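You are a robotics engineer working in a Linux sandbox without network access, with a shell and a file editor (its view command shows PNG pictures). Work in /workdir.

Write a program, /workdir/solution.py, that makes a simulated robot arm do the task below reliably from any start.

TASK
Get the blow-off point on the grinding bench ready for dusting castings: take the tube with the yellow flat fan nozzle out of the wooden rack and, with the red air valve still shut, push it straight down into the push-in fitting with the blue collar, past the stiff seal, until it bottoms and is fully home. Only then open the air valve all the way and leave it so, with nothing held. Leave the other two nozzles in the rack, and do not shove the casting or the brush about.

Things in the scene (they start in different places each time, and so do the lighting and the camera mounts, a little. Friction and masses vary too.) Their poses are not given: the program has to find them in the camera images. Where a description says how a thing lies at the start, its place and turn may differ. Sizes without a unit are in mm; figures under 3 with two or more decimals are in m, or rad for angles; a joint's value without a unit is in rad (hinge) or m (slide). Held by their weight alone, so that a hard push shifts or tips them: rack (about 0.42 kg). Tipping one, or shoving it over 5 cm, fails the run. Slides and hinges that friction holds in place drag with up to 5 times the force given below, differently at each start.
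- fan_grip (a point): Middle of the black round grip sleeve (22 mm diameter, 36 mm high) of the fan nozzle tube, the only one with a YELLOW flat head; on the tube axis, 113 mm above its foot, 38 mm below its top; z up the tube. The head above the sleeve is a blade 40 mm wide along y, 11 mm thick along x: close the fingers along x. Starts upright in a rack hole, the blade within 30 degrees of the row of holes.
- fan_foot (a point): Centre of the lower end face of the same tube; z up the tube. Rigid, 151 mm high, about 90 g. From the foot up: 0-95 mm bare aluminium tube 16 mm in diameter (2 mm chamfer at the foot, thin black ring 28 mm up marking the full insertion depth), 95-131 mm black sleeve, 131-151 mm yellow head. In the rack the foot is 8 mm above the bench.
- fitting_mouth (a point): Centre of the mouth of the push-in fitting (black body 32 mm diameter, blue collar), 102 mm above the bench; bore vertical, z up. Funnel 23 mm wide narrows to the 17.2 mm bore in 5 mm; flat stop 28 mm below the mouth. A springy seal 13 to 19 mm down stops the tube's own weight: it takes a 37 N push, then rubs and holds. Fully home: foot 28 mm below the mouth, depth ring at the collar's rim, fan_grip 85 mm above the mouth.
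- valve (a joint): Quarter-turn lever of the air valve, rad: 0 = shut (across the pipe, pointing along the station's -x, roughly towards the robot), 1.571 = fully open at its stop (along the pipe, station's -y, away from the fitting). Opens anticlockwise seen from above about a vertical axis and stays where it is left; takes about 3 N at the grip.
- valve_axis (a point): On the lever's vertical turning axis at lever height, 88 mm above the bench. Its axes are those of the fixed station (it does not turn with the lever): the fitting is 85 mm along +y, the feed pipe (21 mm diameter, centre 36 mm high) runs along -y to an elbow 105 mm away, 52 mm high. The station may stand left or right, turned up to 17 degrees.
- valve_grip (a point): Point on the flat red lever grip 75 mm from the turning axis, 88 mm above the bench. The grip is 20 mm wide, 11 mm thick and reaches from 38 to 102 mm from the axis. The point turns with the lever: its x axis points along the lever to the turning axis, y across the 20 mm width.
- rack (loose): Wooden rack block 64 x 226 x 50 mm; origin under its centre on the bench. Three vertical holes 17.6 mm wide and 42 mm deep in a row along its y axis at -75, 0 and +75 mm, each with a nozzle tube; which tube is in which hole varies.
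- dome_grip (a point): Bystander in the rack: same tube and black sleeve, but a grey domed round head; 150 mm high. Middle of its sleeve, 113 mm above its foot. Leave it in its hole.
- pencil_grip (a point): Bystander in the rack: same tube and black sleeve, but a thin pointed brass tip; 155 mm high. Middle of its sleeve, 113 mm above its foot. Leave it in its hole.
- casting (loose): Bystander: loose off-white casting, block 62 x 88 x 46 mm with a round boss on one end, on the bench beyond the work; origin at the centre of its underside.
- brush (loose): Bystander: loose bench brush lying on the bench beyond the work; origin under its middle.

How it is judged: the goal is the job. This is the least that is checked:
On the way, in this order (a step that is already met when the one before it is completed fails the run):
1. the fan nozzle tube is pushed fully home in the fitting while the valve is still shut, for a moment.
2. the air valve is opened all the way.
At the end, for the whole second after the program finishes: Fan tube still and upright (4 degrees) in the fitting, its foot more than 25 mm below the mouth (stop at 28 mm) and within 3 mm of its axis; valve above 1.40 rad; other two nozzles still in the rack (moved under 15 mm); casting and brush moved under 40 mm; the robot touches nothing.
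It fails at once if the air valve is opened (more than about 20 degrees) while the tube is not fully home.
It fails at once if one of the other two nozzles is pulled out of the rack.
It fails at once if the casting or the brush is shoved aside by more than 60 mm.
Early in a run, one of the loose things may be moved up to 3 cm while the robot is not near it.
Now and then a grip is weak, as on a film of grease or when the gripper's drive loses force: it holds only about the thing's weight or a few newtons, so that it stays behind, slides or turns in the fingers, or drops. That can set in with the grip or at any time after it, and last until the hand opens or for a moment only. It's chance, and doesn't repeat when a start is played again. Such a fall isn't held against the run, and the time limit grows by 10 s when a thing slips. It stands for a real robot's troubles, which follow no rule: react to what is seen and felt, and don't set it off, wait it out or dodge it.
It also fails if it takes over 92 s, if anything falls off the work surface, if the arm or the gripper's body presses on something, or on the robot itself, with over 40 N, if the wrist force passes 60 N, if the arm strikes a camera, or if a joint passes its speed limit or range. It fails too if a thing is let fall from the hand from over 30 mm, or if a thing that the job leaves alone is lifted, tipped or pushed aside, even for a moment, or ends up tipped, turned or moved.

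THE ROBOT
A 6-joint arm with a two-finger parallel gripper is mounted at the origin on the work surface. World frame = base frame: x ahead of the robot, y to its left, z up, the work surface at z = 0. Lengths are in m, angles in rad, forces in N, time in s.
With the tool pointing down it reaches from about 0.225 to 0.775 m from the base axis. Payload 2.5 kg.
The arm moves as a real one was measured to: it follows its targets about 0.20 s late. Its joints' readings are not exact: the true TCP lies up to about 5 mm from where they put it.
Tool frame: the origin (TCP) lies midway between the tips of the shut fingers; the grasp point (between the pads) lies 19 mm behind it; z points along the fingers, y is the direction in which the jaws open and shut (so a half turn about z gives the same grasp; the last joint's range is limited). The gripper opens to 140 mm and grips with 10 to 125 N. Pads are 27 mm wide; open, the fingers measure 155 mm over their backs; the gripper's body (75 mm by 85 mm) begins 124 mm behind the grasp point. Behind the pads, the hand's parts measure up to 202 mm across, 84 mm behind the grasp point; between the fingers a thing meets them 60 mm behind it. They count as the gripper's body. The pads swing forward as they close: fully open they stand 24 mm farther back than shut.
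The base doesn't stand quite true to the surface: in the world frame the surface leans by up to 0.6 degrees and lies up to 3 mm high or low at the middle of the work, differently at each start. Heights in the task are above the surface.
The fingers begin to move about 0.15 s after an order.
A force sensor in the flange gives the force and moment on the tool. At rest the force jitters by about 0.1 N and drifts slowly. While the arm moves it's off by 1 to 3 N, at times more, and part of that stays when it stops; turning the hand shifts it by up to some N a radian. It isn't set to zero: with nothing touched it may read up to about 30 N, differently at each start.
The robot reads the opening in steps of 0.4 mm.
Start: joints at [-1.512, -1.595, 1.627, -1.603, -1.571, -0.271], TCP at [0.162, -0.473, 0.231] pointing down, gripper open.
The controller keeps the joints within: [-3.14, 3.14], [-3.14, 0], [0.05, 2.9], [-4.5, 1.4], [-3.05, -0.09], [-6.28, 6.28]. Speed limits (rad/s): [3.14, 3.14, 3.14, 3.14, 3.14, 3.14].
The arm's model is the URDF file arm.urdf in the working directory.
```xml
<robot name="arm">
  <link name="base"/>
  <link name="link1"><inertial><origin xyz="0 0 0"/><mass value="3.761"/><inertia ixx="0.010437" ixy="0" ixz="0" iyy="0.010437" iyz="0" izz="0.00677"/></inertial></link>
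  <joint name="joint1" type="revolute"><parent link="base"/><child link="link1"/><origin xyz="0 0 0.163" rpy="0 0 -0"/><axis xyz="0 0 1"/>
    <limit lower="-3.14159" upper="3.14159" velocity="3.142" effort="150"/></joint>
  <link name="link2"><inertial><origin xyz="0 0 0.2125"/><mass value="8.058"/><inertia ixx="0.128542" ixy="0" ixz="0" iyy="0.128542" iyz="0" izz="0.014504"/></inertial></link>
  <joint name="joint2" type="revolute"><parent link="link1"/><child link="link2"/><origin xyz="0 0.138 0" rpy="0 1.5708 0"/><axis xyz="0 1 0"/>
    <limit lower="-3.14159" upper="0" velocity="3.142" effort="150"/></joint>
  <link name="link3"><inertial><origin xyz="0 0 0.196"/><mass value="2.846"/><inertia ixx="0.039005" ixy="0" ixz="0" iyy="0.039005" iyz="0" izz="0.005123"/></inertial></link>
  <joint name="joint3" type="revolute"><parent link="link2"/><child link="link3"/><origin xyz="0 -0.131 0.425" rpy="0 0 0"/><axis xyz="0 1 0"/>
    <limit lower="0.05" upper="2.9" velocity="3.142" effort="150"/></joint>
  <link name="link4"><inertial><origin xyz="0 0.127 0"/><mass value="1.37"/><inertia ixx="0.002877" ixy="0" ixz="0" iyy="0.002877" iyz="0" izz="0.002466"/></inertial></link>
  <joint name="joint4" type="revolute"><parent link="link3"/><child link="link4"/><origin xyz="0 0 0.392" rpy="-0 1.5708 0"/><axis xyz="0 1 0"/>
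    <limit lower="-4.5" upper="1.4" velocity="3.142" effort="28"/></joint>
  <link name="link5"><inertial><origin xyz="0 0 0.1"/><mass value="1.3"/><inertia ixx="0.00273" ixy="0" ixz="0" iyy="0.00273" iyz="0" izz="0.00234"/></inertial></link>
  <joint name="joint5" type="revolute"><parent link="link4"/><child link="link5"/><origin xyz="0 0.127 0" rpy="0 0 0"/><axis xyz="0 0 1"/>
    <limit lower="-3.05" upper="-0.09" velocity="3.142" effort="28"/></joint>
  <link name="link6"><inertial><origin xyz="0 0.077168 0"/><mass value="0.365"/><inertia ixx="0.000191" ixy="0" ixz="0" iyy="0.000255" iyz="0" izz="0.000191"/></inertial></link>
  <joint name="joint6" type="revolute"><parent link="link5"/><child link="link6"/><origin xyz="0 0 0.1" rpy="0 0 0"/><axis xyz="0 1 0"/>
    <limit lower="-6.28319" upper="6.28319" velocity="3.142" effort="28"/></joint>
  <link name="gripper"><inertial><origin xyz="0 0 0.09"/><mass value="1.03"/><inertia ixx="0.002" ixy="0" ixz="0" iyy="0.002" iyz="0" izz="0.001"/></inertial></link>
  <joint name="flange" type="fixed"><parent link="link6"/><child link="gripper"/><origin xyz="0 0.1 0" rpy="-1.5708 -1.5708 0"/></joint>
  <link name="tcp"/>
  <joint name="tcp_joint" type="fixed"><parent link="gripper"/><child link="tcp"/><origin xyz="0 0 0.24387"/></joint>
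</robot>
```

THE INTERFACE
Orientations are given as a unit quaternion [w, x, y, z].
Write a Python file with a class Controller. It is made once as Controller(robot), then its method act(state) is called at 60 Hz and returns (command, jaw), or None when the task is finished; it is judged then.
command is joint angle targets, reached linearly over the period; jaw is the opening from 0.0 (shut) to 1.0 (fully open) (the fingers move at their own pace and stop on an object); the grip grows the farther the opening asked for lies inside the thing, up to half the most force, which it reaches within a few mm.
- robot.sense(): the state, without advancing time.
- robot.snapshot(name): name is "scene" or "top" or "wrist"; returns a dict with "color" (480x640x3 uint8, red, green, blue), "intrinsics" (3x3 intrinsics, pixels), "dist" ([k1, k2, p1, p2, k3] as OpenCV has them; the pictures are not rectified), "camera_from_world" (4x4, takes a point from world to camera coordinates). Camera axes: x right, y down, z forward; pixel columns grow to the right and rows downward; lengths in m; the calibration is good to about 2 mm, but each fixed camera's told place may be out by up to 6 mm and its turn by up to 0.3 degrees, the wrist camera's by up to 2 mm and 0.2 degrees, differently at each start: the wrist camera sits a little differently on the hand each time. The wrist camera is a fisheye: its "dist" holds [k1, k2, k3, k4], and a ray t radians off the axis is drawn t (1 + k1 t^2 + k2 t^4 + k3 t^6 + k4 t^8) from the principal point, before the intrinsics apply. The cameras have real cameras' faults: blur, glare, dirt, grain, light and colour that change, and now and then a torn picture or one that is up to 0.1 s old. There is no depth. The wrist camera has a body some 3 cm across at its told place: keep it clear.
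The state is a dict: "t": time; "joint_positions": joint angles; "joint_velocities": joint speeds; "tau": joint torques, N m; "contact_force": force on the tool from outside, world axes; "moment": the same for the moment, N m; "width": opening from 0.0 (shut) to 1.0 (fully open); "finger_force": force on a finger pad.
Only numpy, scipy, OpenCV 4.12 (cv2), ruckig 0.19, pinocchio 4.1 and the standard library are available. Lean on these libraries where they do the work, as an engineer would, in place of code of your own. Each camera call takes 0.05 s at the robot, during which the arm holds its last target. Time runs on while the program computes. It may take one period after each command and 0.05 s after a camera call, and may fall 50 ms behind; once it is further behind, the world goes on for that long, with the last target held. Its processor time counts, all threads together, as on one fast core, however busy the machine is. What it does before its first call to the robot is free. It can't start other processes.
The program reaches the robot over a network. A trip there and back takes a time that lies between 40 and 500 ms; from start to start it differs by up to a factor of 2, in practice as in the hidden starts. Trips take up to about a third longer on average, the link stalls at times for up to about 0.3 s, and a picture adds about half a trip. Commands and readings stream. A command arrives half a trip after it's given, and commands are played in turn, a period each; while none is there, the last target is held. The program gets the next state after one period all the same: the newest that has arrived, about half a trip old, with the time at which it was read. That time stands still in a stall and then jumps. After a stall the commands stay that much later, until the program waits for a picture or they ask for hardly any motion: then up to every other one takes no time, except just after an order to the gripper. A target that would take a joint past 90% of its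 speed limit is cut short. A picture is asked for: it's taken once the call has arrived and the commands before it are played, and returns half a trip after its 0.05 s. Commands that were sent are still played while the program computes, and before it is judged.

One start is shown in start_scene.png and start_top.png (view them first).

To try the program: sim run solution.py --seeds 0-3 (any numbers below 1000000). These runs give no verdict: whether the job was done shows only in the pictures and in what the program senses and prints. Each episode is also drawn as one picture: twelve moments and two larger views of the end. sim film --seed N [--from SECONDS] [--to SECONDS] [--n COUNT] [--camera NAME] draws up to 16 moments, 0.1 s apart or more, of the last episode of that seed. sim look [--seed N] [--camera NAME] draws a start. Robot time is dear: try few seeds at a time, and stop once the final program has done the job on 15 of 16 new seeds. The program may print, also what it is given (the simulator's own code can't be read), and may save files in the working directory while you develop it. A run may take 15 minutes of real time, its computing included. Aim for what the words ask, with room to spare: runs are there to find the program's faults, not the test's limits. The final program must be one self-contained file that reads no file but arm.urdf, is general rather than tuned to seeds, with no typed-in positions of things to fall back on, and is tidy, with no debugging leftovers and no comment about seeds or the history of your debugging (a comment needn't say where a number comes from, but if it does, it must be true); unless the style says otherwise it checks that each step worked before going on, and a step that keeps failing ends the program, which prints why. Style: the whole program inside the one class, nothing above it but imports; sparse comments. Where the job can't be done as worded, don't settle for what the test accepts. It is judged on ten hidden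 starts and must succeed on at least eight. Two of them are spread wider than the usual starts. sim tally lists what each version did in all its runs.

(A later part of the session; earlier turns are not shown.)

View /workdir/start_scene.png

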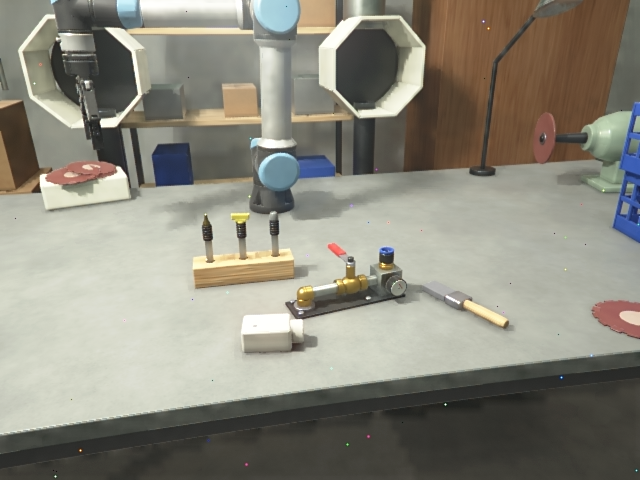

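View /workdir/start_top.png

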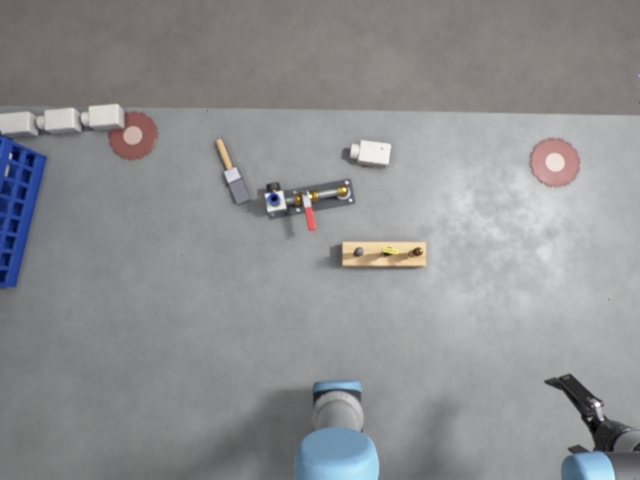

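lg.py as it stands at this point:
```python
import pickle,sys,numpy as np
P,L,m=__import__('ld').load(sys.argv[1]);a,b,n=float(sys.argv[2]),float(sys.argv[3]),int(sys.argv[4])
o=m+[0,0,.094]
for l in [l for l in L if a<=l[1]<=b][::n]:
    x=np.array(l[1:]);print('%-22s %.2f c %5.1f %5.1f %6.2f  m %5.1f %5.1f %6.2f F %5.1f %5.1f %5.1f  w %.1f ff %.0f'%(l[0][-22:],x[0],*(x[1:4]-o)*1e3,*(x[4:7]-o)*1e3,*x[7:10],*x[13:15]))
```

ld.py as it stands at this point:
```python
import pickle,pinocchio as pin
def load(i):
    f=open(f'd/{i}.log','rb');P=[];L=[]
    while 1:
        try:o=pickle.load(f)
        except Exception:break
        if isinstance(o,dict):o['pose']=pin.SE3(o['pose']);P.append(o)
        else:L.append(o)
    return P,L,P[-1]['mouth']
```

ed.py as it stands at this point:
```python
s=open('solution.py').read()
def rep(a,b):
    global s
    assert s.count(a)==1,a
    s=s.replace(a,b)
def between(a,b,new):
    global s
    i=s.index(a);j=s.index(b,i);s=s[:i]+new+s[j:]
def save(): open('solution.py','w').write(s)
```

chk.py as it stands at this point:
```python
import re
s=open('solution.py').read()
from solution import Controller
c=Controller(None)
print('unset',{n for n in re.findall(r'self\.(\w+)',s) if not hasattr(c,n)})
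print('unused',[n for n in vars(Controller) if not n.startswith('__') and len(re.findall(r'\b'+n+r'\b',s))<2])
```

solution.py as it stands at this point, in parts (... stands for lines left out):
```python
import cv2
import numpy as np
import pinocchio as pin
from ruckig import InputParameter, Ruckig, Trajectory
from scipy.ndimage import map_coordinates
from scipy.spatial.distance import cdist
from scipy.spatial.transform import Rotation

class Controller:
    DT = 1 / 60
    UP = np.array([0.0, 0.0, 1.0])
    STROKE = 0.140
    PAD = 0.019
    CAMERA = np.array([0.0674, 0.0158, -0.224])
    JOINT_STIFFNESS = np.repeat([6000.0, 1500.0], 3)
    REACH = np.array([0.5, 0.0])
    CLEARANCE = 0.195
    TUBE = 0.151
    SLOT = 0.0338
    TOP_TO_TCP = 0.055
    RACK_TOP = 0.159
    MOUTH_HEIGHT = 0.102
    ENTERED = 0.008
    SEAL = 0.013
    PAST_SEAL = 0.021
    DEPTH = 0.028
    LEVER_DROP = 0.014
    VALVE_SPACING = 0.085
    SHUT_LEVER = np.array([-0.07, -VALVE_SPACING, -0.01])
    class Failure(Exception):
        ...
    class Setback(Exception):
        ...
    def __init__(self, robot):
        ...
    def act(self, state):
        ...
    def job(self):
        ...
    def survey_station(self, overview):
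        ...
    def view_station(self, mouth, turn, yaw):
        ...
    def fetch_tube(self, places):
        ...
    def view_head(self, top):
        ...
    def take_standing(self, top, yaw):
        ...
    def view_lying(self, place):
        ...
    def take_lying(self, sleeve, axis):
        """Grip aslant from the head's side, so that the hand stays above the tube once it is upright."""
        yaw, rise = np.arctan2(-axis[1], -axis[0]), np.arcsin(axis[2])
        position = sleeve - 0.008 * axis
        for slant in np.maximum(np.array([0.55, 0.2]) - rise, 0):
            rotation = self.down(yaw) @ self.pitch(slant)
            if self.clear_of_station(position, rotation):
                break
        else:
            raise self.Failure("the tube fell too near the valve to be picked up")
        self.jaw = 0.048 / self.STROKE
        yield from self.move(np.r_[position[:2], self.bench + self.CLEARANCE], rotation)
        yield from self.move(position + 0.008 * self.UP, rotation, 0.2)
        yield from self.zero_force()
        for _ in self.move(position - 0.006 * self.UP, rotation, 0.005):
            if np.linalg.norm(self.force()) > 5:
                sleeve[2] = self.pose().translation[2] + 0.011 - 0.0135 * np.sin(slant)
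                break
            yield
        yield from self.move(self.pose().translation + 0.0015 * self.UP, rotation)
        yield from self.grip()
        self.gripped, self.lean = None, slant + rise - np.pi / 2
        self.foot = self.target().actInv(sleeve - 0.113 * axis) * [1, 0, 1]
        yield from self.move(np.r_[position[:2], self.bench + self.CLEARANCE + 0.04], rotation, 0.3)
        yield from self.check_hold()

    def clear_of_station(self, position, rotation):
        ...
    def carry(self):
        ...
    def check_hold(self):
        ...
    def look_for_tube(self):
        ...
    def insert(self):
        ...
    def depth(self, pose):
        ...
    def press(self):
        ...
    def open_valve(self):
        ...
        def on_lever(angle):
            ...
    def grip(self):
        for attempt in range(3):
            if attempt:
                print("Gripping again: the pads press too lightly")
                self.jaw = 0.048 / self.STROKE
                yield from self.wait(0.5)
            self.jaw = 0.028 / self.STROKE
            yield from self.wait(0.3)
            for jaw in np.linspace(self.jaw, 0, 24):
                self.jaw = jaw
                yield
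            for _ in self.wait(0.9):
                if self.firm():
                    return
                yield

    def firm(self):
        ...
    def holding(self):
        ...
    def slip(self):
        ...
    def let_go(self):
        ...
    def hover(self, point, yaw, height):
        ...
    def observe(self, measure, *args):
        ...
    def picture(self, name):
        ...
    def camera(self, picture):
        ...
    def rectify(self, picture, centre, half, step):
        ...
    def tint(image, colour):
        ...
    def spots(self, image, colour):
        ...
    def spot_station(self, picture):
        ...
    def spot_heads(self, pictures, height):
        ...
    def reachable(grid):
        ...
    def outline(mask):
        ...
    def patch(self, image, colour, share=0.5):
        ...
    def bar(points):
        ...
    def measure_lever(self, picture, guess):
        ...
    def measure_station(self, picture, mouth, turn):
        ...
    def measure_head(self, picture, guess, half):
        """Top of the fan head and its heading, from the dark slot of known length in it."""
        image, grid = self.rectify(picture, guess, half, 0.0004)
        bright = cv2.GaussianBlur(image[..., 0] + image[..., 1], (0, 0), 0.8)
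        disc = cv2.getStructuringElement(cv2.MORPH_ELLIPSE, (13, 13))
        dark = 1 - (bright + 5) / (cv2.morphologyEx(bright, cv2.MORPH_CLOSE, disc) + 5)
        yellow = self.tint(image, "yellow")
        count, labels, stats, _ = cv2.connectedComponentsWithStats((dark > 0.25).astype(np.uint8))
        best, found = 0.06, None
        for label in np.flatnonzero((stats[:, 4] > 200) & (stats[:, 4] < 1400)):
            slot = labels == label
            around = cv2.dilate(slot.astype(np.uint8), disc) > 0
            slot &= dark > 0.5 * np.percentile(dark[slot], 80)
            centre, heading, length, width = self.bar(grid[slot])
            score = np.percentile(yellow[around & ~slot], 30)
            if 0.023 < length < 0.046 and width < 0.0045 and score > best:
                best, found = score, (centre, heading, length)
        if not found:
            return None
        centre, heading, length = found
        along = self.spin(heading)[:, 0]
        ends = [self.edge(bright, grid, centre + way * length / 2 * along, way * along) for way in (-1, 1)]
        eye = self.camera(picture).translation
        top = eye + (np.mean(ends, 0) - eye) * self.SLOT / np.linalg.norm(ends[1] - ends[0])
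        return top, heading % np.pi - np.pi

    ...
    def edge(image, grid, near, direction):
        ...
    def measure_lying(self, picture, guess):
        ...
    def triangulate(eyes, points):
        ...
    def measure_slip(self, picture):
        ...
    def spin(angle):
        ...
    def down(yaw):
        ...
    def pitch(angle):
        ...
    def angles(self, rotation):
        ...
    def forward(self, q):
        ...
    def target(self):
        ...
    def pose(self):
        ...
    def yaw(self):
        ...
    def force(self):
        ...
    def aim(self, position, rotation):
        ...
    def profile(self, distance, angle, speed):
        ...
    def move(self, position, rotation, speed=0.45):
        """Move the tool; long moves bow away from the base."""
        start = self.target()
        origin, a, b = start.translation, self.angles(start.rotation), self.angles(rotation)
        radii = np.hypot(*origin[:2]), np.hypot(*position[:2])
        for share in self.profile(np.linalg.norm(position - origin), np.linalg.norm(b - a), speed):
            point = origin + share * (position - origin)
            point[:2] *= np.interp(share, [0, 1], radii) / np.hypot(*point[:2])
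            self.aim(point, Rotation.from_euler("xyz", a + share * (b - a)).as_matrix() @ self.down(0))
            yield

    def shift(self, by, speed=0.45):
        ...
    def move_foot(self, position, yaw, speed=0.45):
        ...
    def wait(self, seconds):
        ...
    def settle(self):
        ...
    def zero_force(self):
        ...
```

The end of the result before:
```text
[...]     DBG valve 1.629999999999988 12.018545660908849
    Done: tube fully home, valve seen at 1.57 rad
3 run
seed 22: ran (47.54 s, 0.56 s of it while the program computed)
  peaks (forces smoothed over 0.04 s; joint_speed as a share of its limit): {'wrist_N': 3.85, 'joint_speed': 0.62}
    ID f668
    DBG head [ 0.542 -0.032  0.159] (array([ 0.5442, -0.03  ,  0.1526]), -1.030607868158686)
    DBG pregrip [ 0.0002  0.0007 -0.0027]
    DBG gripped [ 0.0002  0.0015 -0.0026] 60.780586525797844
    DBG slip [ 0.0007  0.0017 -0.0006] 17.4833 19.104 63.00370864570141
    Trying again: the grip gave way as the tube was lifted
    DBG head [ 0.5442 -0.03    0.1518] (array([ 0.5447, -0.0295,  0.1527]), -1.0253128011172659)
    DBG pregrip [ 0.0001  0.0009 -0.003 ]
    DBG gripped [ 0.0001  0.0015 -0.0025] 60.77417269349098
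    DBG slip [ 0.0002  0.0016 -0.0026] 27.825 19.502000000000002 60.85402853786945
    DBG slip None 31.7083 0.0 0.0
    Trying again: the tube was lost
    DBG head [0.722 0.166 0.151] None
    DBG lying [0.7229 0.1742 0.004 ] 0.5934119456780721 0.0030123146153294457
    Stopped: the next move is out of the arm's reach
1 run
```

```bash
cd /workdir; python3 lg.py b425 39 46 20; python3 lg.py ed42 35 40 20; python3 lg.py 9440 12.5 16 10; python3 - <<'E'
import ld,cv2,numpy as np
I=[]
for i,ts in (('b425',(33,36,58)),('ed42',(29,32)),('9440',(42,))):
    P,L,m=ld.load(i);print(m);P=[p for p in P if p['name']=='wrist']
    for t in ts:I.append(min(P,key=lambda p:abs(p['t']-t))['color'][:330,100:540,::-1])
cv2.imwrite('m.png',np.vstack([np.hstack(I[i:i+3]) for i in (0,3)]))
E
```

View /workdir/m.png

```text
h_tube/take_lying/move 39.00 c 134.6 -211.6  -7.16  m 137.7 -191.6  -2.41 F  17.2  -3.3   1.3  w 48.2 ff 0
h_tube/take_lying/move 39.33 c 134.6 -211.6 -67.67  m 134.8 -210.5  -2.98 F  17.9  -3.6   0.8  w 48.2 ff 0
h_tube/take_lying/move 39.65 c 134.6 -211.6 -134.33  m 135.1 -211.4 -40.31 F  18.0  -1.9   1.8  w 48.2 ff 0
h_tube/take_lying/move 39.97 c 134.6 -211.6 -168.46  m 135.1 -211.5 -100.68 F  18.9  -2.5   1.4  w 48.2 ff 0
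ying/zero_force/settle 40.31 c 134.6 -211.6 -168.47  m 134.7 -211.6 -157.40 F  17.9  -2.7   0.4  w 48.2 ff 0
ying/zero_force/settle 40.67 c 134.6 -211.6 -168.47  m 134.6 -211.6 -168.11 F  18.0  -3.0   1.0  w 48.2 ff 0
fetch_tube/take_lying  40.98 c 134.6 -211.6 -168.48  m 134.6 -211.6 -168.47 F  -0.3   0.0   0.2  w 48.2 ff 0
fetch_tube/take_lying  41.30 c 134.6 -211.6 -170.08  m 134.6 -211.6 -168.48 F   0.0   0.3   0.0  w 48.2 ff 0
fetch_tube/take_lying  41.64 c 134.6 -211.6 -171.74  m 134.6 -211.6 -169.34 F  -0.1   0.0  -0.3  w 48.2 ff 0
fetch_tube/take_lying  41.97 c 134.6 -211.6 -173.41  m 134.6 -211.6 -170.87 F   0.3  -0.4  -0.0  w 48.2 ff 0
fetch_tube/take_lying  42.23 c 134.6 -211.6 -175.08  m 134.6 -211.6 -172.14 F  -0.3  -1.0  -0.5  w 48.2 ff 0
fetch_tube/take_lying  42.63 c 134.6 -211.6 -176.74  m 134.6 -211.6 -174.00 F  -0.1  -0.4  -0.1  w 48.2 ff 0
fetch_tube/take_lying  42.98 c 134.6 -211.6 -178.41  m 134.6 -211.6 -175.65 F   0.2  -0.1  -0.1  w 48.2 ff 0
fetch_tube/take_lying  43.33 c 134.6 -211.6 -180.08  m 134.6 -211.6 -177.37 F  -0.9  -0.4   0.6  w 48.2 ff 0
fetch_tube/take_lying  43.66 c 134.6 -211.6 -181.74  m 134.6 -211.6 -179.01 F  -0.6  -0.4  -0.1  w 48.2 ff 0
h_tube/take_lying/move 44.00 c 134.6 -211.6 -180.15  m 134.6 -211.6 -180.71 F  -0.6   0.2   0.3  w 48.2 ff 0
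e/take_lying/grip/wait 44.33 c 134.6 -211.6 -178.48  m 134.6 -211.6 -182.02 F   0.4  -0.8  -0.4  w 48.2 ff 0
h_tube/take_lying/grip 44.64 c 134.6 -211.6 -178.48  m 134.7 -211.6 -178.89 F  -0.3  -0.1   0.2  w 33.8 ff 0
h_tube/take_lying/grip 44.99 c 134.6 -211.6 -178.48  m 134.6 -211.6 -178.46 F  -1.3  -0.5   0.6  w 21.5 ff 10
h_tube/take_lying/move 45.32 c 134.6 -211.6 -160.51  m 134.8 -211.6 -178.26 F   0.4  -0.3   2.6  w 20.3 ff 19
h_tube/take_lying/move 45.65 c 134.6 -211.6 -68.48  m 134.4 -211.6 -175.32 F   0.1  -0.3  -2.3  w 20.3 ff 18
h_tube/take_lying/move 45.98 c 134.6 -211.6  22.54  m 135.2 -211.4 -117.08 F  -0.2   0.0  -1.4  w 0.0 ff 0
h_tube/take_lying/move 35.00 c  68.0 -169.5 -155.19  m  68.5 -169.2 -86.97 F  -5.9 -15.3  16.9  w 48.2 ff 0
ying/zero_force/settle 35.34 c  68.0 -169.5 -167.28  m  68.1 -169.4 -149.99 F  -6.3 -16.6  15.6  w 48.2 ff 0
ying/zero_force/settle 35.67 c  68.0 -169.5 -167.28  m  67.9 -169.5 -166.48 F  -5.3 -16.9  16.1  w 48.2 ff 0
/take_lying/zero_force 36.01 c  68.0 -169.5 -167.28  m  68.0 -169.5 -167.25 F  -5.5 -16.1  16.6  w 48.2 ff 0
fetch_tube/take_lying  36.34 c  68.0 -169.5 -168.56  m  68.0 -169.5 -167.32 F   0.2   0.1   0.3  w 48.2 ff 0
fetch_tube/take_lying  36.67 c  68.0 -169.5 -170.22  m  68.0 -169.5 -168.52 F   0.0  -0.1  -0.1  w 48.2 ff 0
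fetch_tube/take_lying  37.01 c  68.0 -169.5 -171.89  m  68.0 -169.5 -170.17 F  -0.7  -0.5  -0.1  w 48.2 ff 0
fetch_tube/take_lying  37.33 c  68.0 -169.5 -173.56  m  68.0 -169.5 -171.79 F  -0.0  -0.3  -0.4  w 48.2 ff 0
fetch_tube/take_lying  37.67 c  68.0 -169.5 -175.22  m  68.0 -169.5 -173.40 F  -0.1  -0.2  -0.3  w 48.2 ff 0
fetch_tube/take_lying  38.00 c  68.0 -169.5 -176.89  m  68.0 -169.5 -175.08 F   0.2  -0.0  -0.4  w 48.2 ff 0
fetch_tube/take_lying  38.34 c  68.0 -169.5 -178.56  m  68.0 -169.5 -176.78 F  -0.1   1.0   0.1  w 48.2 ff 0
fetch_tube/take_lying  38.67 c  68.0 -169.5 -180.22  m  68.0 -169.5 -178.42 F  -0.7   0.2   0.0  w 48.2 ff 0
h_tube/take_lying/move 39.01 c  68.0 -169.5 -180.72  m  68.0 -169.5 -180.12 F  -0.8  -0.1   0.7  w 48.2 ff 0
e/take_lying/grip/wait 39.33 c  68.0 -169.5 -178.28  m  67.9 -169.5 -180.12 F  -0.6  -0.4  -0.1  w 48.2 ff 0
h_tube/take_lying/grip 39.67 c  68.0 -169.5 -178.28  m  68.0 -169.5 -178.37 F  -0.3  -0.5  -0.0  w 27.9 ff 0
e/take_standing/settle 12.50 c  94.3 323.6 -93.17  m  94.6 323.7 -69.96 F -10.1   8.4  -0.6  w 45.0 ff 0
e/take_standing/settle 12.66 c  94.3 323.6 -93.17  m  94.3 323.6 -86.13 F -10.4   8.9  -1.5  w 45.0 ff 0
e/take_standing/settle 12.83 c  94.3 323.6 -93.17  m  94.3 323.6 -91.82 F  -9.6   9.3  -1.0  w 45.0 ff 0
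e/take_standing/settle 12.99 c  94.3 323.6 -93.17  m  94.3 323.6 -92.89 F -10.1   8.9  -0.5  w 45.0 ff 0
ake_standing/grip/wait 13.79 c  94.3 323.6 -93.17  m  94.3 323.6 -93.16 F -10.0   9.3  -0.5  w 45.0 ff 0
ake_standing/grip/wait 13.97 c  94.3 323.6 -93.17  m  94.3 323.6 -93.18 F  -9.5   9.3  -0.6  w 45.0 ff 0
ube/take_standing/grip 14.13 c  94.3 323.6 -93.17  m  94.3 323.6 -93.16 F  -9.7   9.0  -0.4  w 39.0 ff 0
ube/take_standing/grip 14.30 c  94.3 323.6 -93.17  m  94.3 323.6 -93.17 F -10.0   9.0  -0.4  w 27.9 ff 0
ube/take_standing/grip 14.47 c  94.3 323.6 -93.17  m  94.3 323.6 -93.17 F  -9.8   8.9  -0.6  w 25.5 ff 0
ke_standing/shift/move 15.28 c  94.3 323.6 -93.05  m  94.3 323.6 -93.15 F -10.3   8.9   0.2  w 21.5 ff 6
ke_standing/shift/move 15.43 c  94.3 323.6 -86.17  m  94.3 323.6 -93.17 F -10.7   9.2  -0.2  w 21.5 ff 6
ke_standing/shift/move 15.61 c  94.3 323.6 -76.30  m  94.2 323.6 -93.04 F -10.2   9.0  -1.1  w 21.5 ff 5
ke_standing/shift/move 15.78 c  94.3 323.6 -73.17  m  94.2 323.6 -88.71 F  -9.1   9.9  -1.6  w 21.5 ff 5
e/take_standing/settle 15.92 c  94.3 323.6 -73.17  m  94.2 323.6 -82.40 F  -9.7   9.8  -2.2  w 21.5 ff 4
[0.45728197 0.33973116 0.09734922]
[0.5378303  0.40574802 0.09919457]
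[ 0.51718848 -0.02651046  0.10123797]
```

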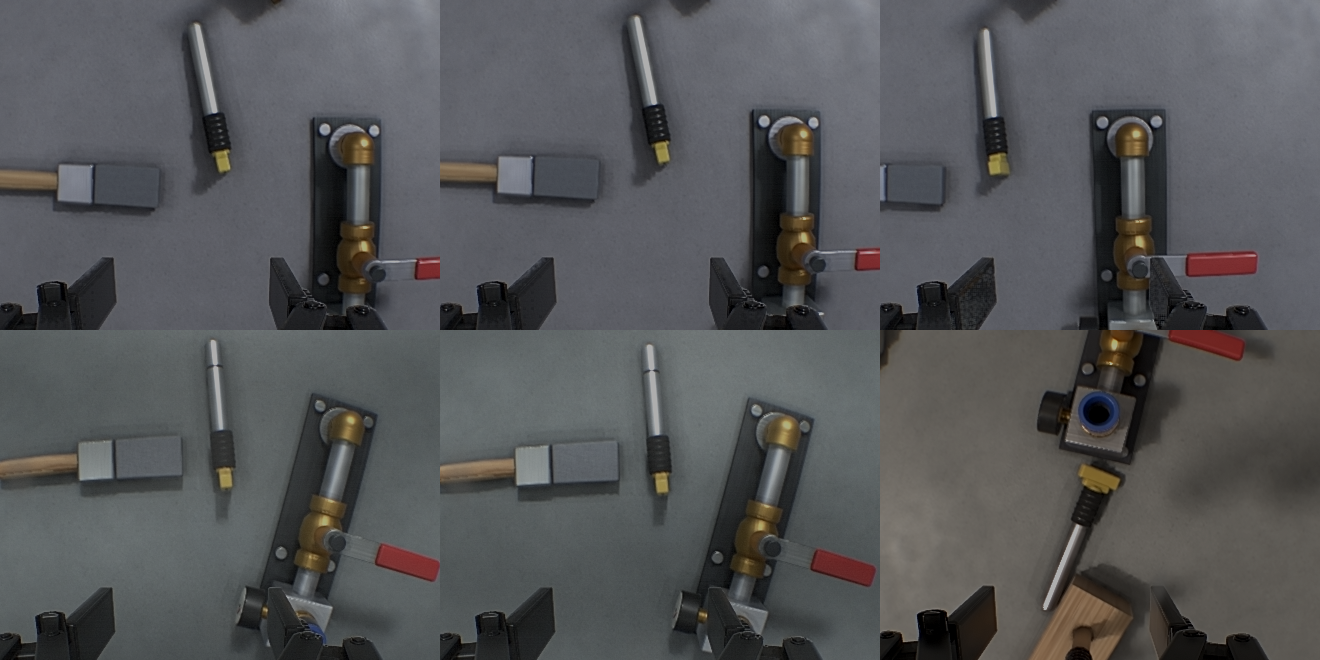

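```bash
cd /workdir; python3 lg.py b425 44.9 45.35 3 | cut -c24-30,90-; python3 lg.py b425 68.2 69.3 6 | cut -c24-30,90-; cp solution.py v4.py; cat > edit.py <<'E'
from ed import *
import ed,re
between("            for _ in self.wait(0.9):","    def firm",'''            yield from self.wait(0.9)
            if self.firm():
                return

''')
rep('''            self.aim(point, Rotation.from_euler("xyz", a + share * (b - a)).as_matrix() @ self.down(0))
            yield
''','''            before = self.q
            self.aim(point, Rotation.from_euler("xyz", a + share * (b - a)).as_matrix() @ self.down(0))
            periods = 1 + int(np.abs(self.q - before).max() / (self.JOINT_SPEED * self.DT))
            for q in np.linspace(before, self.q, periods + 1)[1:]:
                self.q = q
                yield
''')
rep("    JOINT_STIFFNESS =","    JOINT_SPEED = 2.4\n    JOINT_STIFFNESS =")
rep("            if self.clear_of_station(position, rotation):","            wrist = position - 0.25 * rotation[:, 2]\n            if np.hypot(*wrist[:2]) < 0.79 and self.clear_of_station(position, rotation):")
rep("the tube fell too near the valve to be picked up","the tube fell too far out or too near the valve to be picked up")
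rep('''rotation, 0.3)
        yield from self.check_hold()
''','''rotation, 0.3)
        if not self.holding():
            raise self.Setback("the fallen tube stayed behind", np.r_[sleeve[:2], self.bench + self.RACK_TOP])
''')
rep("count, labels, stats, _","_, labels, stats, _")
open('dbg.py','w').write(ed.s)
ed.s=re.sub(r' *print\("DBG.*\n','',ed.s)
save()
E
python3 edit.py; python3 chk.py; cat solution.py
```

```text
44.91 c   0.3  w 27.1 ff 0
44.96 c   0.3  w 23.5 ff 0
45.01 c   1.6  w 20.7 ff 20
45.03 c   3.0  w 19.1 ff 38
45.08 c   2.8  w 17.5 ff 60
45.17 c   3.6  w 17.5 ff 62
45.22 c   1.6  w 19.9 ff 28
45.27 c   2.4  w 20.3 ff 21
45.32 c   2.6  w 20.3 ff 19
45.35 c   2.3  w 20.3 ff 19
68.20 c  -0.4  w 47.0 ff 0
68.31 c   0.0  w 28.3 ff 0
68.41 c  -0.0  w 27.9 ff 0
68.47 c  -0.1  w 27.9 ff 0
68.58 c   0.0  w 24.3 ff 0
68.70 c   4.0  w 17.9 ff 61
68.80 c   2.7  w 17.5 ff 62
68.87 c   0.2  w 19.9 ff 26
69.00 c  -0.3  w 21.9 ff 2
69.10 c  -0.3  w 21.9 ff 2
69.21 c -1.1  w 21.9 ff 2
69.30 c -1.8  w 21.9 ff 1
unset {'lean', 'first_foot', 'parking', 'state', 'bench', 'turn', 'mouth', 'seated', 'gripped', 'foot'}
unused []
import cv2
import numpy as np
import pinocchio as pin
from ruckig import InputParameter, Ruckig, Trajectory
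from scipy.ndimage import map_coordinates
from scipy.spatial.distance import cdist
from scipy.spatial.transform import Rotation


class Controller:
    DT = 1 / 60
    UP = np.array([0.0, 0.0, 1.0])
    STROKE = 0.140
    PAD = 0.019
    CAMERA = np.array([0.0674, 0.0158, -0.224])
    JOINT_SPEED = 2.4
    JOINT_STIFFNESS = np.repeat([6000.0, 1500.0], 3)
    REACH = np.array([0.5, 0.0])
    CLEARANCE = 0.195
    TUBE = 0.151
    SLOT = 0.0338
    TOP_TO_TCP = 0.055
    RACK_TOP = 0.159
    MOUTH_HEIGHT = 0.102
    ENTERED = 0.008
    SEAL = 0.013
    PAST_SEAL = 0.021
    DEPTH = 0.028
    LEVER_DROP = 0.014
    VALVE_SPACING = 0.085
    SHUT_LEVER = np.array([-0.07, -VALVE_SPACING, -0.01])

    class Failure(Exception):
        """Ends the program."""

    class Setback(Exception):
        """A reason to fetch the tube again, followed by places to look for its head."""

    def __init__(self, robot):
        self.robot = robot
        self.model = pin.buildModelFromUrdf("arm.urdf")
        self.data = self.model.createData()
        self.tcp = self.model.getFrameId("tcp")
        self.q = None
        self.jaw = 0.5
        self.camera_shift = np.zeros(3)
        self.tare = np.zeros(3)
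        self.steps = self.job()
        cv2.setNumThreads(1)

    def act(self, state):
        self.state = state
        if self.q is None:
            self.q = np.array(state["joint_positions"])
        try:
            next(self.steps)
        except StopIteration:
            return None
        except self.Failure as why:
            print("Stopped:", why)
            return None
        return self.q, self.jaw

    def job(self):
        self.parking = self.target().translation + 0.08 * self.UP
        overview = [self.picture("top"), self.picture("scene")]
        yield from self.survey_station(overview)
        places = self.spot_heads(overview, self.RACK_TOP)
        for _ in range(4):
            try:
                yield from self.fetch_tube(places)
                yield from self.carry()
                yield from self.insert()
                break
            except self.Setback as why:
                print("Trying again:", why.args[0])
                places = why.args[1:]
        else:
            raise self.Failure("the tube could not be pushed home, so the valve stays shut")
        yield from self.open_valve()

    def survey_station(self, overview):
        for picture in overview:
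            guess = self.spot_station(picture)
            first = yield from self.view_station(*guess, np.pi / 2)
            second = first and (yield from self.view_station(*first, -np.pi / 2))
            if second:
                break
        else:
            raise self.Failure("the fitting and the valve lever were not found")
        # Views half a turn apart err in opposite directions by the camera's mounting error.
        self.mouth, self.turn = (first[0] + second[0]) / 2, second[1]
        self.camera_shift[:2] = (self.down(-np.pi / 2).T @ (self.mouth - second[0]))[:2]
        self.bench = self.mouth[2] - self.MOUTH_HEIGHT
        self.seated = self.mouth + (self.TUBE - self.DEPTH) * self.UP

    def view_station(self, mouth, turn, yaw):
        self.jaw = 1.0
        yield from self.hover(mouth + [-0.02, -0.06 if yaw > 0 else -0.02, 0], yaw, 0.09)
        return (yield from self.observe(self.measure_station, mouth, turn))

    def fetch_tube(self, places):
        for place in places:
            seen = yield from self.view_head(place)
            if seen:
                return (yield from self.take_standing(*seen))
            seen = yield from self.view_lying(place)
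            if seen:
                return (yield from self.take_lying(*seen))
        raise self.Failure("the fan nozzle was not found")

    def view_head(self, top):
        """Top and blade heading of the standing tube, seen from straight above."""
        yaw = -np.pi / 2
        self.jaw = 0.6
        for _ in range(3):
            yield from self.hover(top, yaw, 0.035)
            seen = yield from self.observe(self.measure_head, top, 0.09)
            if not seen:
                return None
            centred = np.linalg.norm((seen[0] - top)[:2]) < 0.02
            top, yaw = seen
            if centred:
                break
        return top, yaw

    def take_standing(self, top, yaw):
        in_fitting = np.linalg.norm((top - self.mouth)[:2]) < 0.065 and top[2] > self.mouth[2] + 0.09
        if not in_fitting and abs(top[2] - self.bench - self.RACK_TOP) < 0.01:
            top[2] = (top[2] + self.bench + self.RACK_TOP) / 2
        rotation = self.down(yaw)
        if in_fitting:
            aside = np.linalg.norm((top - self.mouth)[:2])
            if aside > 0.015:
                # Only a tube that rests on the seal can lean this far.
                top[2] = self.mouth[2] + np.sqrt((self.TUBE - self.SEAL) ** 2 - aside ** 2)
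            axis = top - self.mouth + 0.007 * self.UP
            rotation = Rotation.align_vectors([axis], [self.UP])[0].as_matrix() @ rotation
        self.jaw = 0.045 / self.STROKE
        yield from self.move(top - 0.015 * rotation[:, 2], rotation)
        yield from self.move(top + self.TOP_TO_TCP * rotation[:, 2], rotation, 0.15)
        yield from self.settle()
        offset = yield from self.observe(self.measure_slip)
        if offset is None or np.abs(offset[:2]).max() > 0.006:
            yield from self.let_go()
            raise self.Setback("the tube is not between the fingers", top)
        yield from self.grip()
        self.gripped = yield from self.observe(self.measure_slip)
        if self.gripped is None or not self.holding():
            yield from self.let_go()
            raise self.Setback("the grip did not take", top)
        # The plan and the picture are about equally sure of where the tube sits.
        self.first_foot = self.gripped * [0.5, 0, 0.5] + (self.TUBE - self.TOP_TO_TCP) * self.UP
        self.foot, self.lean = self.first_foot, 0.0
        if in_fitting:
            return
        yield from self.shift(0.02 * self.UP, 0.06)
        yield from self.settle()
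        slide, turn = (yield from self.slip()) or (0.0, 0.0)
        if abs(slide) > 0.003 or abs(turn) > 0.04 or not self.firm():
            yield from self.shift(-np.clip(0.017 - slide, 0, 0.017) * self.UP, 0.05)
            yield from self.let_go()
            raise self.Setback("the grip gave way as the tube was lifted", top)
        yield from self.shift(0.028 * self.UP, 0.08)

    def view_lying(self, place):
        """Middle of the sleeve and foot-to-head direction of a tube fallen with its foot on the bench."""
        level = self.bench + 0.011
        guess, eyes, heads, fits = np.r_[place[:2], level], [], [], []
        for side in (0.1, 0):
            yield from self.hover(np.r_[guess[0] - side, guess[1], self.bench], -np.pi / 2, self.CLEARANCE)
            seen = yield from self.observe(self.measure_lying, guess)
            if not seen:
                return None
            guess, fit = seen
            fits.append(fit)
            eyes.append(self.pose().act(self.CAMERA))
            heads.append(guess)
        head, heading = self.triangulate(eyes, heads), max(fits)[1]
        if head[2] < level + 0.01:
            head = guess
        rise = np.arcsin(np.clip((head[2] - level + 0.002) / 0.14, 0, 1))
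        axis = (self.spin(heading) @ self.pitch(-rise))[:, 0]
        return head - 0.029 * axis, axis

    def take_lying(self, sleeve, axis):
        """Grip aslant from the head's side, so that the hand stays above the tube once it is upright."""
        yaw, rise = np.arctan2(-axis[1], -axis[0]), np.arcsin(axis[2])
        position = sleeve - 0.008 * axis
        for slant in np.maximum(np.array([0.55, 0.2]) - rise, 0):
            rotation = self.down(yaw) @ self.pitch(slant)
            wrist = position - 0.25 * rotation[:, 2]
            if np.hypot(*wrist[:2]) < 0.79 and self.clear_of_station(position, rotation):
                break
        else:
            raise self.Failure("the tube fell too far out or too near the valve to be picked up")
        self.jaw = 0.048 / self.STROKE
        yield from self.move(np.r_[position[:2], self.bench + self.CLEARANCE], rotation)
        yield from self.move(position + 0.008 * self.UP, rotation, 0.2)
        yield from self.zero_force()
        for _ in self.move(position - 0.006 * self.UP, rotation, 0.005):
            if np.linalg.norm(self.force()) > 5:
                sleeve[2] = self.pose().translation[2] + 0.011 - 0.0135 * np.sin(slant)
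                break
            yield
        yield from self.move(self.pose().translation + 0.0015 * self.UP, rotation)
        yield from self.grip()
        self.gripped, self.lean = None, slant + rise - np.pi / 2
        self.foot = self.target().actInv(sleeve - 0.113 * axis) * [1, 0, 1]
        yield from self.move(np.r_[position[:2], self.bench + self.CLEARANCE + 0.04], rotation, 0.3)
        if not self.holding():
            raise self.Setback("the fallen tube stayed behind", np.r_[sleeve[:2], self.bench + self.RACK_TOP])

    def clear_of_station(self, position, rotation):
        hand = [[0, side * min(0.03 + back / 2, 0.07), -back]
                for back in np.linspace(0, 0.14, 8) for side in (-1, -0.5, 0.5, 1)]
        hand = (position + hand @ rotation.T - self.mouth) @ self.spin(self.turn)
        tall_parts = [[0, 0]] + [[-x, -self.VALVE_SPACING] for x in np.linspace(0, 0.1, 5)]
        return bool(np.all(cdist(hand[hand[:, 2] < 0.02, :2], tall_parts) > 0.035))

    def carry(self):
        foot = self.target().act(self.foot)
        if np.linalg.norm(foot - self.mouth) < 0.035:
            return (yield from self.move_foot(np.r_[self.mouth[:2], foot[2]], self.yaw(), 0.05))
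        height, yaw = self.bench + self.CLEARANCE, -np.pi / 2
        if self.gripped is None:
            # Put the slanted hand on the side of the fitting where the wrist is at an easy reach.
            yaw = min(np.linspace(-3, 3, 25), key=lambda angle: 0.02 * abs(angle - self.yaw())
                      + abs(np.linalg.norm(self.mouth[:2] + 0.3 * self.spin(angle)[:2, 0]) - 0.42))
        else:
            yield from self.move_foot(np.r_[foot[:2], height], self.yaw())
        yield from self.move_foot(np.r_[self.mouth[:2], height], yaw)
        yield from self.settle()
        yield from self.check_hold()

    def check_hold(self):
        """Allow for any slip of the tube in the fingers, or look for it if it fell."""
        slip = yield from self.slip()
        if not self.holding():
            yield from self.look_for_tube()
        if slip:
            slide, self.lean = slip
            pads = np.array([self.first_foot[0], 0, -self.PAD])
            self.foot = pads + self.pitch(-self.lean) @ (self.first_foot + slide * self.UP - pads)

    def look_for_tube(self):
        if self.target().translation[2] < self.seated[2] + 0.02:
            yield from self.let_go()
        yield from self.move(self.parking, self.down(-np.pi / 2))
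        yield from self.settle()
        spots = self.spot_heads([self.picture("top"), self.picture("scene")], 0.03)
        places = [np.r_[spot[:2], self.bench + self.RACK_TOP] for spot in spots]
        places.insert(0 if np.linalg.norm((places[0] - self.seated)[:2]) < 0.12 else 1, self.seated)
        raise self.Setback("the tube was lost", *places)

    def insert(self):
        yaw = self.yaw()
        ring = [self.spin(angle) @ [0.007, 0, 0] for angle in yaw + np.radians([180, 0, 60, 240, 120, 300])]
        for offset in [np.zeros(3)] + ring:
            if self.target().act(self.foot)[2] > self.mouth[2]:
                yield from self.move_foot(self.mouth + offset + 0.007 * self.UP, yaw, 0.2)
            yield from self.zero_force()
            bottomed = yield from self.press()
            reached = self.pose()
            yield from self.move(reached.translation, self.target().rotation, 0.02)
            yield from self.wait(0.3)
            yield from self.check_hold()
            depth = self.depth(reached)
            if depth > self.ENTERED:
                break
            yield from self.shift((max(depth, 0) + 0.007) * self.UP)
        else:
            raise self.Failure("the tube does not enter the fitting")
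        yield from self.let_go()
        if not bottomed:
            raise self.Setback("the tube did not take the full push", self.seated)
        seen = yield from self.view_head(self.seated)
        if not seen:
            yield from self.look_for_tube()
        error = seen[0] - self.seated
        if (depth + self.DEPTH - error[2]) / 2 < self.PAST_SEAL or np.linalg.norm(error) > 0.01:
            raise self.Setback("the tube is not fully home", seen[0])

    def depth(self, pose):
        return self.mouth[2] - pose.act(self.foot)[2]

    def press(self):
        """Push down until the tube stops; return whether it took the full force.

        The target leads the measured height by no more than the arm yields under
        `effort`, which bounds the force however late the readings are.
        """
        rotation, goal = self.target().rotation, self.target().translation.copy()
        jacobian = pin.computeFrameJacobian(self.model, self.data, self.q, self.tcp, pin.LOCAL_WORLD_ALIGNED)[:3]
        give = jacobian @ (jacobian[2] / self.JOINT_STIFFNESS)
        limit = max(self.DEPTH + 0.006, self.depth(self.pose()) + 0.02)
        force, effort, history = np.zeros(3), 24.0, []
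        for _ in self.wait(14):
            force += 0.25 * (self.force() - force)
            depth = self.depth(self.pose())
            history.append((depth, force[2]))
            recent = np.array(history[-24:])
            stalled = len(recent) == 24 and np.ptp(recent[:, 0]) < 0.0003
            wanted = 43.0 if depth > self.PAST_SEAL else 49.0
            if depth > limit:
                return False
            if depth <= self.ENTERED:
                if stalled and recent[:, 1].min() > 13:
                    return False
            elif stalled and recent[:, 1].min() > wanted - 4:
                return True
            elif stalled or force[2] > 0.7 * effort:
                effort = np.clip(effort + 0.9 * (wanted - force[2]) * self.DT, 30, 68)
< truncated lines 338-405 >
...006 < self.state["width"] * self.STROKE < 0.026

    def slip(self):
        """Slide and turn of the tube since it was gripped, or None if that cannot be seen."""
        now = (yield from self.observe(self.measure_slip)) if self.holding() and self.gripped is not None else None
        if now is None:
            return None
        # The bearing of the head is far more exact than its range, so a pure slide is tried first.
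        before, after = (self.CAMERA - offset + self.TOP_TO_TCP * self.UP for offset in (self.gripped, now))
        slide = before[2] - before[0] * after[2] / after[0]
        if abs(slide) < 0.002 or abs(slide - (now - self.gripped)[2]) < 0.006:
            return slide, 0.0
        slide = (now - self.gripped)[2]
        return slide, np.arctan2((now - self.gripped)[0], max(self.TOP_TO_TCP - self.PAD - slide, 0.025))

    def let_go(self):
        self.jaw = 0.055 / self.STROKE
        yield from self.wait(0.4)
        yield from self.shift(0.085 * np.r_[-self.target().rotation[:2, 2], 1], 0.2)

    def hover(self, point, yaw, height):
        rotation = self.down(yaw)
        yield from self.move(point + height * self.UP - rotation[:, :2] @ self.CAMERA[:2], rotation)
        yield from self.settle()

    def observe(self, measure, *args):
        """Measure in wrist pictures until two agree, as any one may be torn or stale."""
        results = []
        for _ in range(4):
            result = measure(self.picture("wrist"), *args)
            yield
            if result is not None:
                point = result[0] if isinstance(result, tuple) else result
                for earlier in results:
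                    if np.all(np.abs(point - earlier) < [0.0015, 0.0015, 0.004]):
                        point[:] = (point + earlier) / 2
                        return result
                results.append(point)
        return None

    # Vision

    def picture(self, name):
        picture = dict(self.robot.snapshot(name), wrist=name == "wrist")
        picture["pose"] = self.forward(self.robot.sense()["joint_positions"])
        return picture

    def camera(self, picture):
        camera = pin.SE3(np.array(picture["camera_from_world"])).inverse()
        if picture["wrist"]:
            camera.translation += picture["pose"].rotation @ self.camera_shift
        return camera

    def rectify(self, picture, centre, half, step):
        """Resample a picture on a level square: columns along x, rows along y."""
        ticks = step * np.arange(-round(half / step), round(half / step) + 1)
        grid = np.stack(np.broadcast_arrays(ticks, ticks[:, None], 0.0), -1) + centre
        camera = self.camera(picture)
        rays = (grid.reshape(-1, 3) - camera.translation) @ camera.rotation
        rays /= np.maximum(rays[:, 2:], 1e-3)
        lens = np.array(picture["intrinsics"]), np.array(picture["dist"])
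        if picture["wrist"]:
            pixels = cv2.fisheye.distortPoints(rays[None, :, :2].copy(), *lens)
        else:
            plane = np.c_[step * np.eye(3)[:, :2], grid[0, 0] - camera.translation]
            pixels = cv2.initUndistortRectifyMap(*lens, np.linalg.inv(camera.rotation.T @ plane), np.eye(3), grid.shape[:2], cv2.CV_32FC2)[0]
        pixels = pixels.reshape(len(ticks), -1, 2).astype(np.float32)
        return cv2.remap(picture["color"], pixels, None, cv2.INTER_LINEAR).astype(np.float32), grid

    @staticmethod
    def tint(image, colour):
        r, g, b = cv2.split(image)
        if colour == "yellow":
            score = np.minimum(r, g) - b - np.maximum(r - g, 0)
        elif colour == "red":
            score = r - g - 1.5 * np.abs(g - b)
        else:
            score = b - np.maximum(r, g)
        return np.maximum(score / (np.maximum(np.maximum(r, g), b) + 30), 0)

    def spots(self, image, colour):
        score = self.tint(image, colour)
        return np.maximum(cv2.GaussianBlur(score, (0, 0), 3) - cv2.blur(score, (31, 31)), 0)

    def spot_station(self, picture):
        step = 0.002
        image, grid = self.rectify(picture, np.r_[self.REACH, self.MOUTH_HEIGHT], 0.55, step)
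        blue = cv2.GaussianBlur(self.spots(image, "blue"), (0, 0), 3) * self.reachable(grid)
        red = self.spots(image, "red")
        fits = []
        for turn in np.arange(-0.6, 0.61, 0.075):
            shift = self.spin(turn)[:2, :2] @ [0.07, self.VALVE_SPACING] / step
            score = blue * cv2.warpAffine(red, np.c_[np.eye(2), shift], red.shape)
            fits.append((score.max(), score.argmax(), turn))
        _, index, turn = max(fits)
        return grid.reshape(-1, 3)[index], turn

    def spot_heads(self, pictures, height):
        """The yellowest places off the station, whose brass looks much the same."""
        places = []
        for picture in pictures:
            image, grid = self.rectify(picture, np.r_[self.REACH, height], 0.5, 0.002)
            local = (grid - self.mouth) @ self.spin(self.turn)
            score = self.spots(image, "yellow") * self.reachable(grid)
            score[(np.abs(local[..., 0]) < 0.035) & (np.abs(local[..., 1] + 0.1) < 0.14)] = 0
            for _ in range(2):
                places.append(grid.reshape(-1, 3)[score.argmax()])
                score[np.linalg.norm(grid - places[-1], axis=2) < 0.06] = 0
        return places[::2] + places[1::2]

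    @staticmethod
    def reachable(grid):
        return np.abs(np.hypot(grid[..., 0], grid[..., 1]) - 0.52) < 0.3

    @staticmethod
    def outline(mask):
        contours = cv2.findContours(mask.astype(np.uint8), cv2.RETR_EXTERNAL, cv2.CHAIN_APPROX_NONE)[0]
        filled = np.zeros(mask.shape, np.uint8)
        if contours:
            cv2.fillConvexPoly(filled, cv2.convexHull(max(contours, key=cv2.contourArea)), 1)
        return filled

    def patch(self, image, colour, share=0.5):
        score = cv2.GaussianBlur(self.tint(image, colour), (0, 0), 1.5)
        low, high = np.percentile(score, [50, 99])
        return self.outline(score > low + max(share * (high - low), 0.04))

    @staticmethod
    def bar(points):
        """Centre, heading, length and width of the rectangle with the points' moments."""
        if len(points) < 20:
            return None, 0.0, 0.0, 0.0
        spread, axes = np.linalg.eigh(np.cov(points[:, :2].T))
        width, length = np.sqrt(12 * np.abs(spread))
        return points.mean(0), np.arctan2(axes[1, 1], axes[0, 1]), length, width

    def measure_lever(self, picture, guess):
        image, grid = self.rectify(picture, guess, 0.09, 0.0006)
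        centre, _, length, width = self.bar(grid[self.patch(image, "red") > 0])
        return centre if 0.056 < length < 0.07 and 0.014 < width < 0.026 else None

    def measure_station(self, picture, mouth, turn):
        image, grid = self.rectify(picture, mouth, 0.06, 0.0004)
        mouth, _, length, width = self.bar(grid[self.patch(image, "blue") > 0])
        if not 0.023 < width <= length < 0.03:
            return None
        lever = self.measure_lever(picture, mouth + self.spin(turn) @ self.SHUT_LEVER)
        if lever is None:
            return None
        # The known spacing of collar and lever gives both the turn and the range.
        ratio = complex(*(lever - mouth)[:2]) / complex(*self.SHUT_LEVER[:2])
        eye = self.camera(picture).translation
        return (eye + (mouth - eye) / abs(ratio), np.angle(ratio)) if abs(abs(ratio) - 1) < 0.06 else None

    def measure_head(self, picture, guess, half):
        """Top of the fan head and its heading, from the dark slot of known length in it."""
        image, grid = self.rectify(picture, guess, half, 0.0004)
        bright = cv2.GaussianBlur(image[..., 0] + image[..., 1], (0, 0), 0.8)
        disc = cv2.getStructuringElement(cv2.MORPH_ELLIPSE, (13, 13))
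        dark = 1 - (bright + 5) / (cv2.morphologyEx(bright, cv2.MORPH_CLOSE, disc) + 5)
        yellow = self.tint(image, "yellow")
        _, labels, stats, _ = cv2.connectedComponentsWithStats((dark > 0.25).astype(np.uint8))
        best, found = 0.06, None
        for label in np.flatnonzero((stats[:, 4] > 200) & (stats[:, 4] < 1400)):
            slot = labels == label
            around = cv2.dilate(slot.astype(np.uint8), disc) > 0
            slot &= dark > 0.5 * np.percentile(dark[slot], 80)
            centre, heading, length, width = self.bar(grid[slot])
            score = np.percentile(yellow[around & ~slot], 30)
            if 0.023 < length < 0.046 and width < 0.0045 and score > best:
                best, found = score, (centre, heading, length)
        if not found:
            return None
        centre, heading, length = found
        along = self.spin(heading)[:, 0]
        ends = [self.edge(bright, grid, centre + way * length / 2 * along, way * along) for way in (-1, 1)]
        eye = self.camera(picture).translation
        top = eye + (np.mean(ends, 0) - eye) * self.SLOT / np.linalg.norm(ends[1] - ends[0])
        return top, heading % np.pi - np.pi

    @staticmethod
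    def edge(image, grid, near, direction):
        """Where the image rises from dark to bright along a short line."""
        line = near + np.linspace(-0.0025, 0.0025, 51)[:, None] * direction
        cells = (line - grid[0, 0]) / (grid[0, 1, 0] - grid[0, 0, 0])
        rise = np.gradient(map_coordinates(image, [cells[:, 1], cells[:, 0]], order=1))
        return np.average(line, 0, np.maximum(rise - 0.4 * rise.max(), 1e-9))

    def measure_lying(self, picture, guess):
        """Middle of the yellow head, and the score and heading of the sleeve and tube that lead to it."""
        step = 0.001
        image, grid = self.rectify(picture, guess, 0.12, step)
        yellow = self.tint(image, "yellow")
        smooth = cv2.GaussianBlur(yellow, (0, 0), 4)
        near = np.linalg.norm(grid - grid.reshape(-1, 3)[smooth.argmax()], axis=2) < 0.03
        head, _, span, _ = self.bar(grid[self.outline(near & (yellow > 0.65 * smooth.max())) > 0])
        if smooth.max() < 0.15 or not 0.02 < span < 0.05:
            return None
        grey = self.rectify(picture, head, 0.15, step)[0].max(2)
        middle, fits = len(grey) // 2, []
        for heading in np.radians(np.arange(0, 360, 2)):
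            turn = -self.spin(heading)[:2, :2]
            strip = cv2.warpAffine(grey, np.c_[turn, middle - 14 * turn[:, 1]], (135, 29),
                                   flags=cv2.INTER_LINEAR | cv2.WARP_INVERSE_MAP)
            slope = np.gradient(np.median(strip[:, 55:], 1))
            mirrored = -np.convolve(slope, slope)[22:35].min()
            fits.append((mirrored * max(np.median(grey) - strip[8:21, 15:43].mean(), 0), heading))
        return head, max(fits)

    @staticmethod
    def triangulate(eyes, points):
        across = [pin.skew(point - eye) for eye, point in zip(eyes, points)]
        return np.linalg.lstsq(np.vstack(across), np.concatenate([a @ eye for a, eye in zip(across, eyes)]))[0]

    def measure_slip(self, picture):
        """Offset of the head from its intended place between the fingers, in the tool frame."""
        place = -self.TOP_TO_TCP * self.UP
        seen = self.measure_head(picture, picture["pose"].act(place), 0.045)
        return picture["pose"].actInv(seen[0]) - place if seen else None

    # Motion and sensing

    @staticmethod
    def spin(angle):
        return Rotation.from_euler("z", angle).as_matrix()

    @staticmethod
    def down(yaw):
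        return Rotation.from_euler("xz", [np.pi, yaw]).as_matrix()

    @staticmethod
    def pitch(angle):
        return Rotation.from_euler("y", angle).as_matrix()

    def angles(self, rotation):
        return Rotation.from_matrix(rotation @ self.down(0)).as_euler("xyz")

    def forward(self, q):
        pin.framesForwardKinematics(self.model, self.data, np.array(q))
        return self.data.oMf[self.tcp].copy()

    def target(self):
        return self.forward(self.q)

    def pose(self):
        return self.forward(self.state["joint_positions"])

    def yaw(self):
        return self.angles(self.target().rotation)[2]

    def force(self):
        return self.state["contact_force"] - self.tare

    def aim(self, position, rotation):
        goal, q = pin.SE3(rotation, position), self.q.copy()
        for _ in range(3):
            error = pin.log6(self.forward(q).actInv(goal)).vector
            q += np.linalg.solve(pin.computeFrameJacobian(self.model, self.data, q, self.tcp), error)
        inside = np.all((q > self.model.lowerPositionLimit) & (q < self.model.upperPositionLimit))
        if not inside or np.abs(q - self.q).max() > 0.15:
            raise self.Failure("the next move is out of the arm's reach")
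        self.q = q

    def profile(self, distance, angle, speed):
        """Yield the share of a move done, period by period."""
        plan, path = InputParameter(1), Trajectory(1)
        span = max(distance, 0.25 * angle, 1e-4)
        plan.target_position = [1.0]
        plan.max_velocity, plan.max_acceleration, plan.max_jerk = [speed / span], [1.0 / span], [6.0 / span]
        Ruckig(1).calculate(plan, path)
        for t in np.arange(self.DT, path.duration + self.DT, self.DT):
            yield path.at_time(min(t, path.duration))[0][0]

    def move(self, position, rotation, speed=0.45):
        """Move the tool; long moves bow away from the base."""
        start = self.target()
        origin, a, b = start.translation, self.angles(start.rotation), self.angles(rotation)
        radii = np.hypot(*origin[:2]), np.hypot(*position[:2])
        for share in self.profile(np.linalg.norm(position - origin), np.linalg.norm(b - a), speed):
            point = origin + share * (position - origin)
            point[:2] *= np.interp(share, [0, 1], radii) / np.hypot(*point[:2])
            before = self.q
            self.aim(point, Rotation.from_euler("xyz", a + share * (b - a)).as_matrix() @ self.down(0))
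            periods = 1 + int(np.abs(self.q - before).max() / (self.JOINT_SPEED * self.DT))
            for q in np.linspace(before, self.q, periods + 1)[1:]:
                self.q = q
                yield

    def shift(self, by, speed=0.45):
        start = self.target()
        yield from self.move(start.translation + by, start.rotation, speed)

    def move_foot(self, position, yaw, speed=0.45):
        rotation = self.down(yaw) @ self.pitch(self.lean)
        yield from self.move(position - rotation @ self.foot, rotation, speed)

    def wait(self, seconds):
        for _ in range(round(seconds / self.DT)):
            yield

    def settle(self):
        for _ in range(70):
            if np.abs(self.state["joint_positions"] - self.q).max() < 5e-4:
                break
            yield
        yield from self.wait(0.05)

    def zero_force(self):
        yield from self.settle()
        readings = []
        for _ in self.wait(0.2):
            readings.append(self.state["contact_force"])
            yield
        self.tare = np.mean(readings, 0)
```

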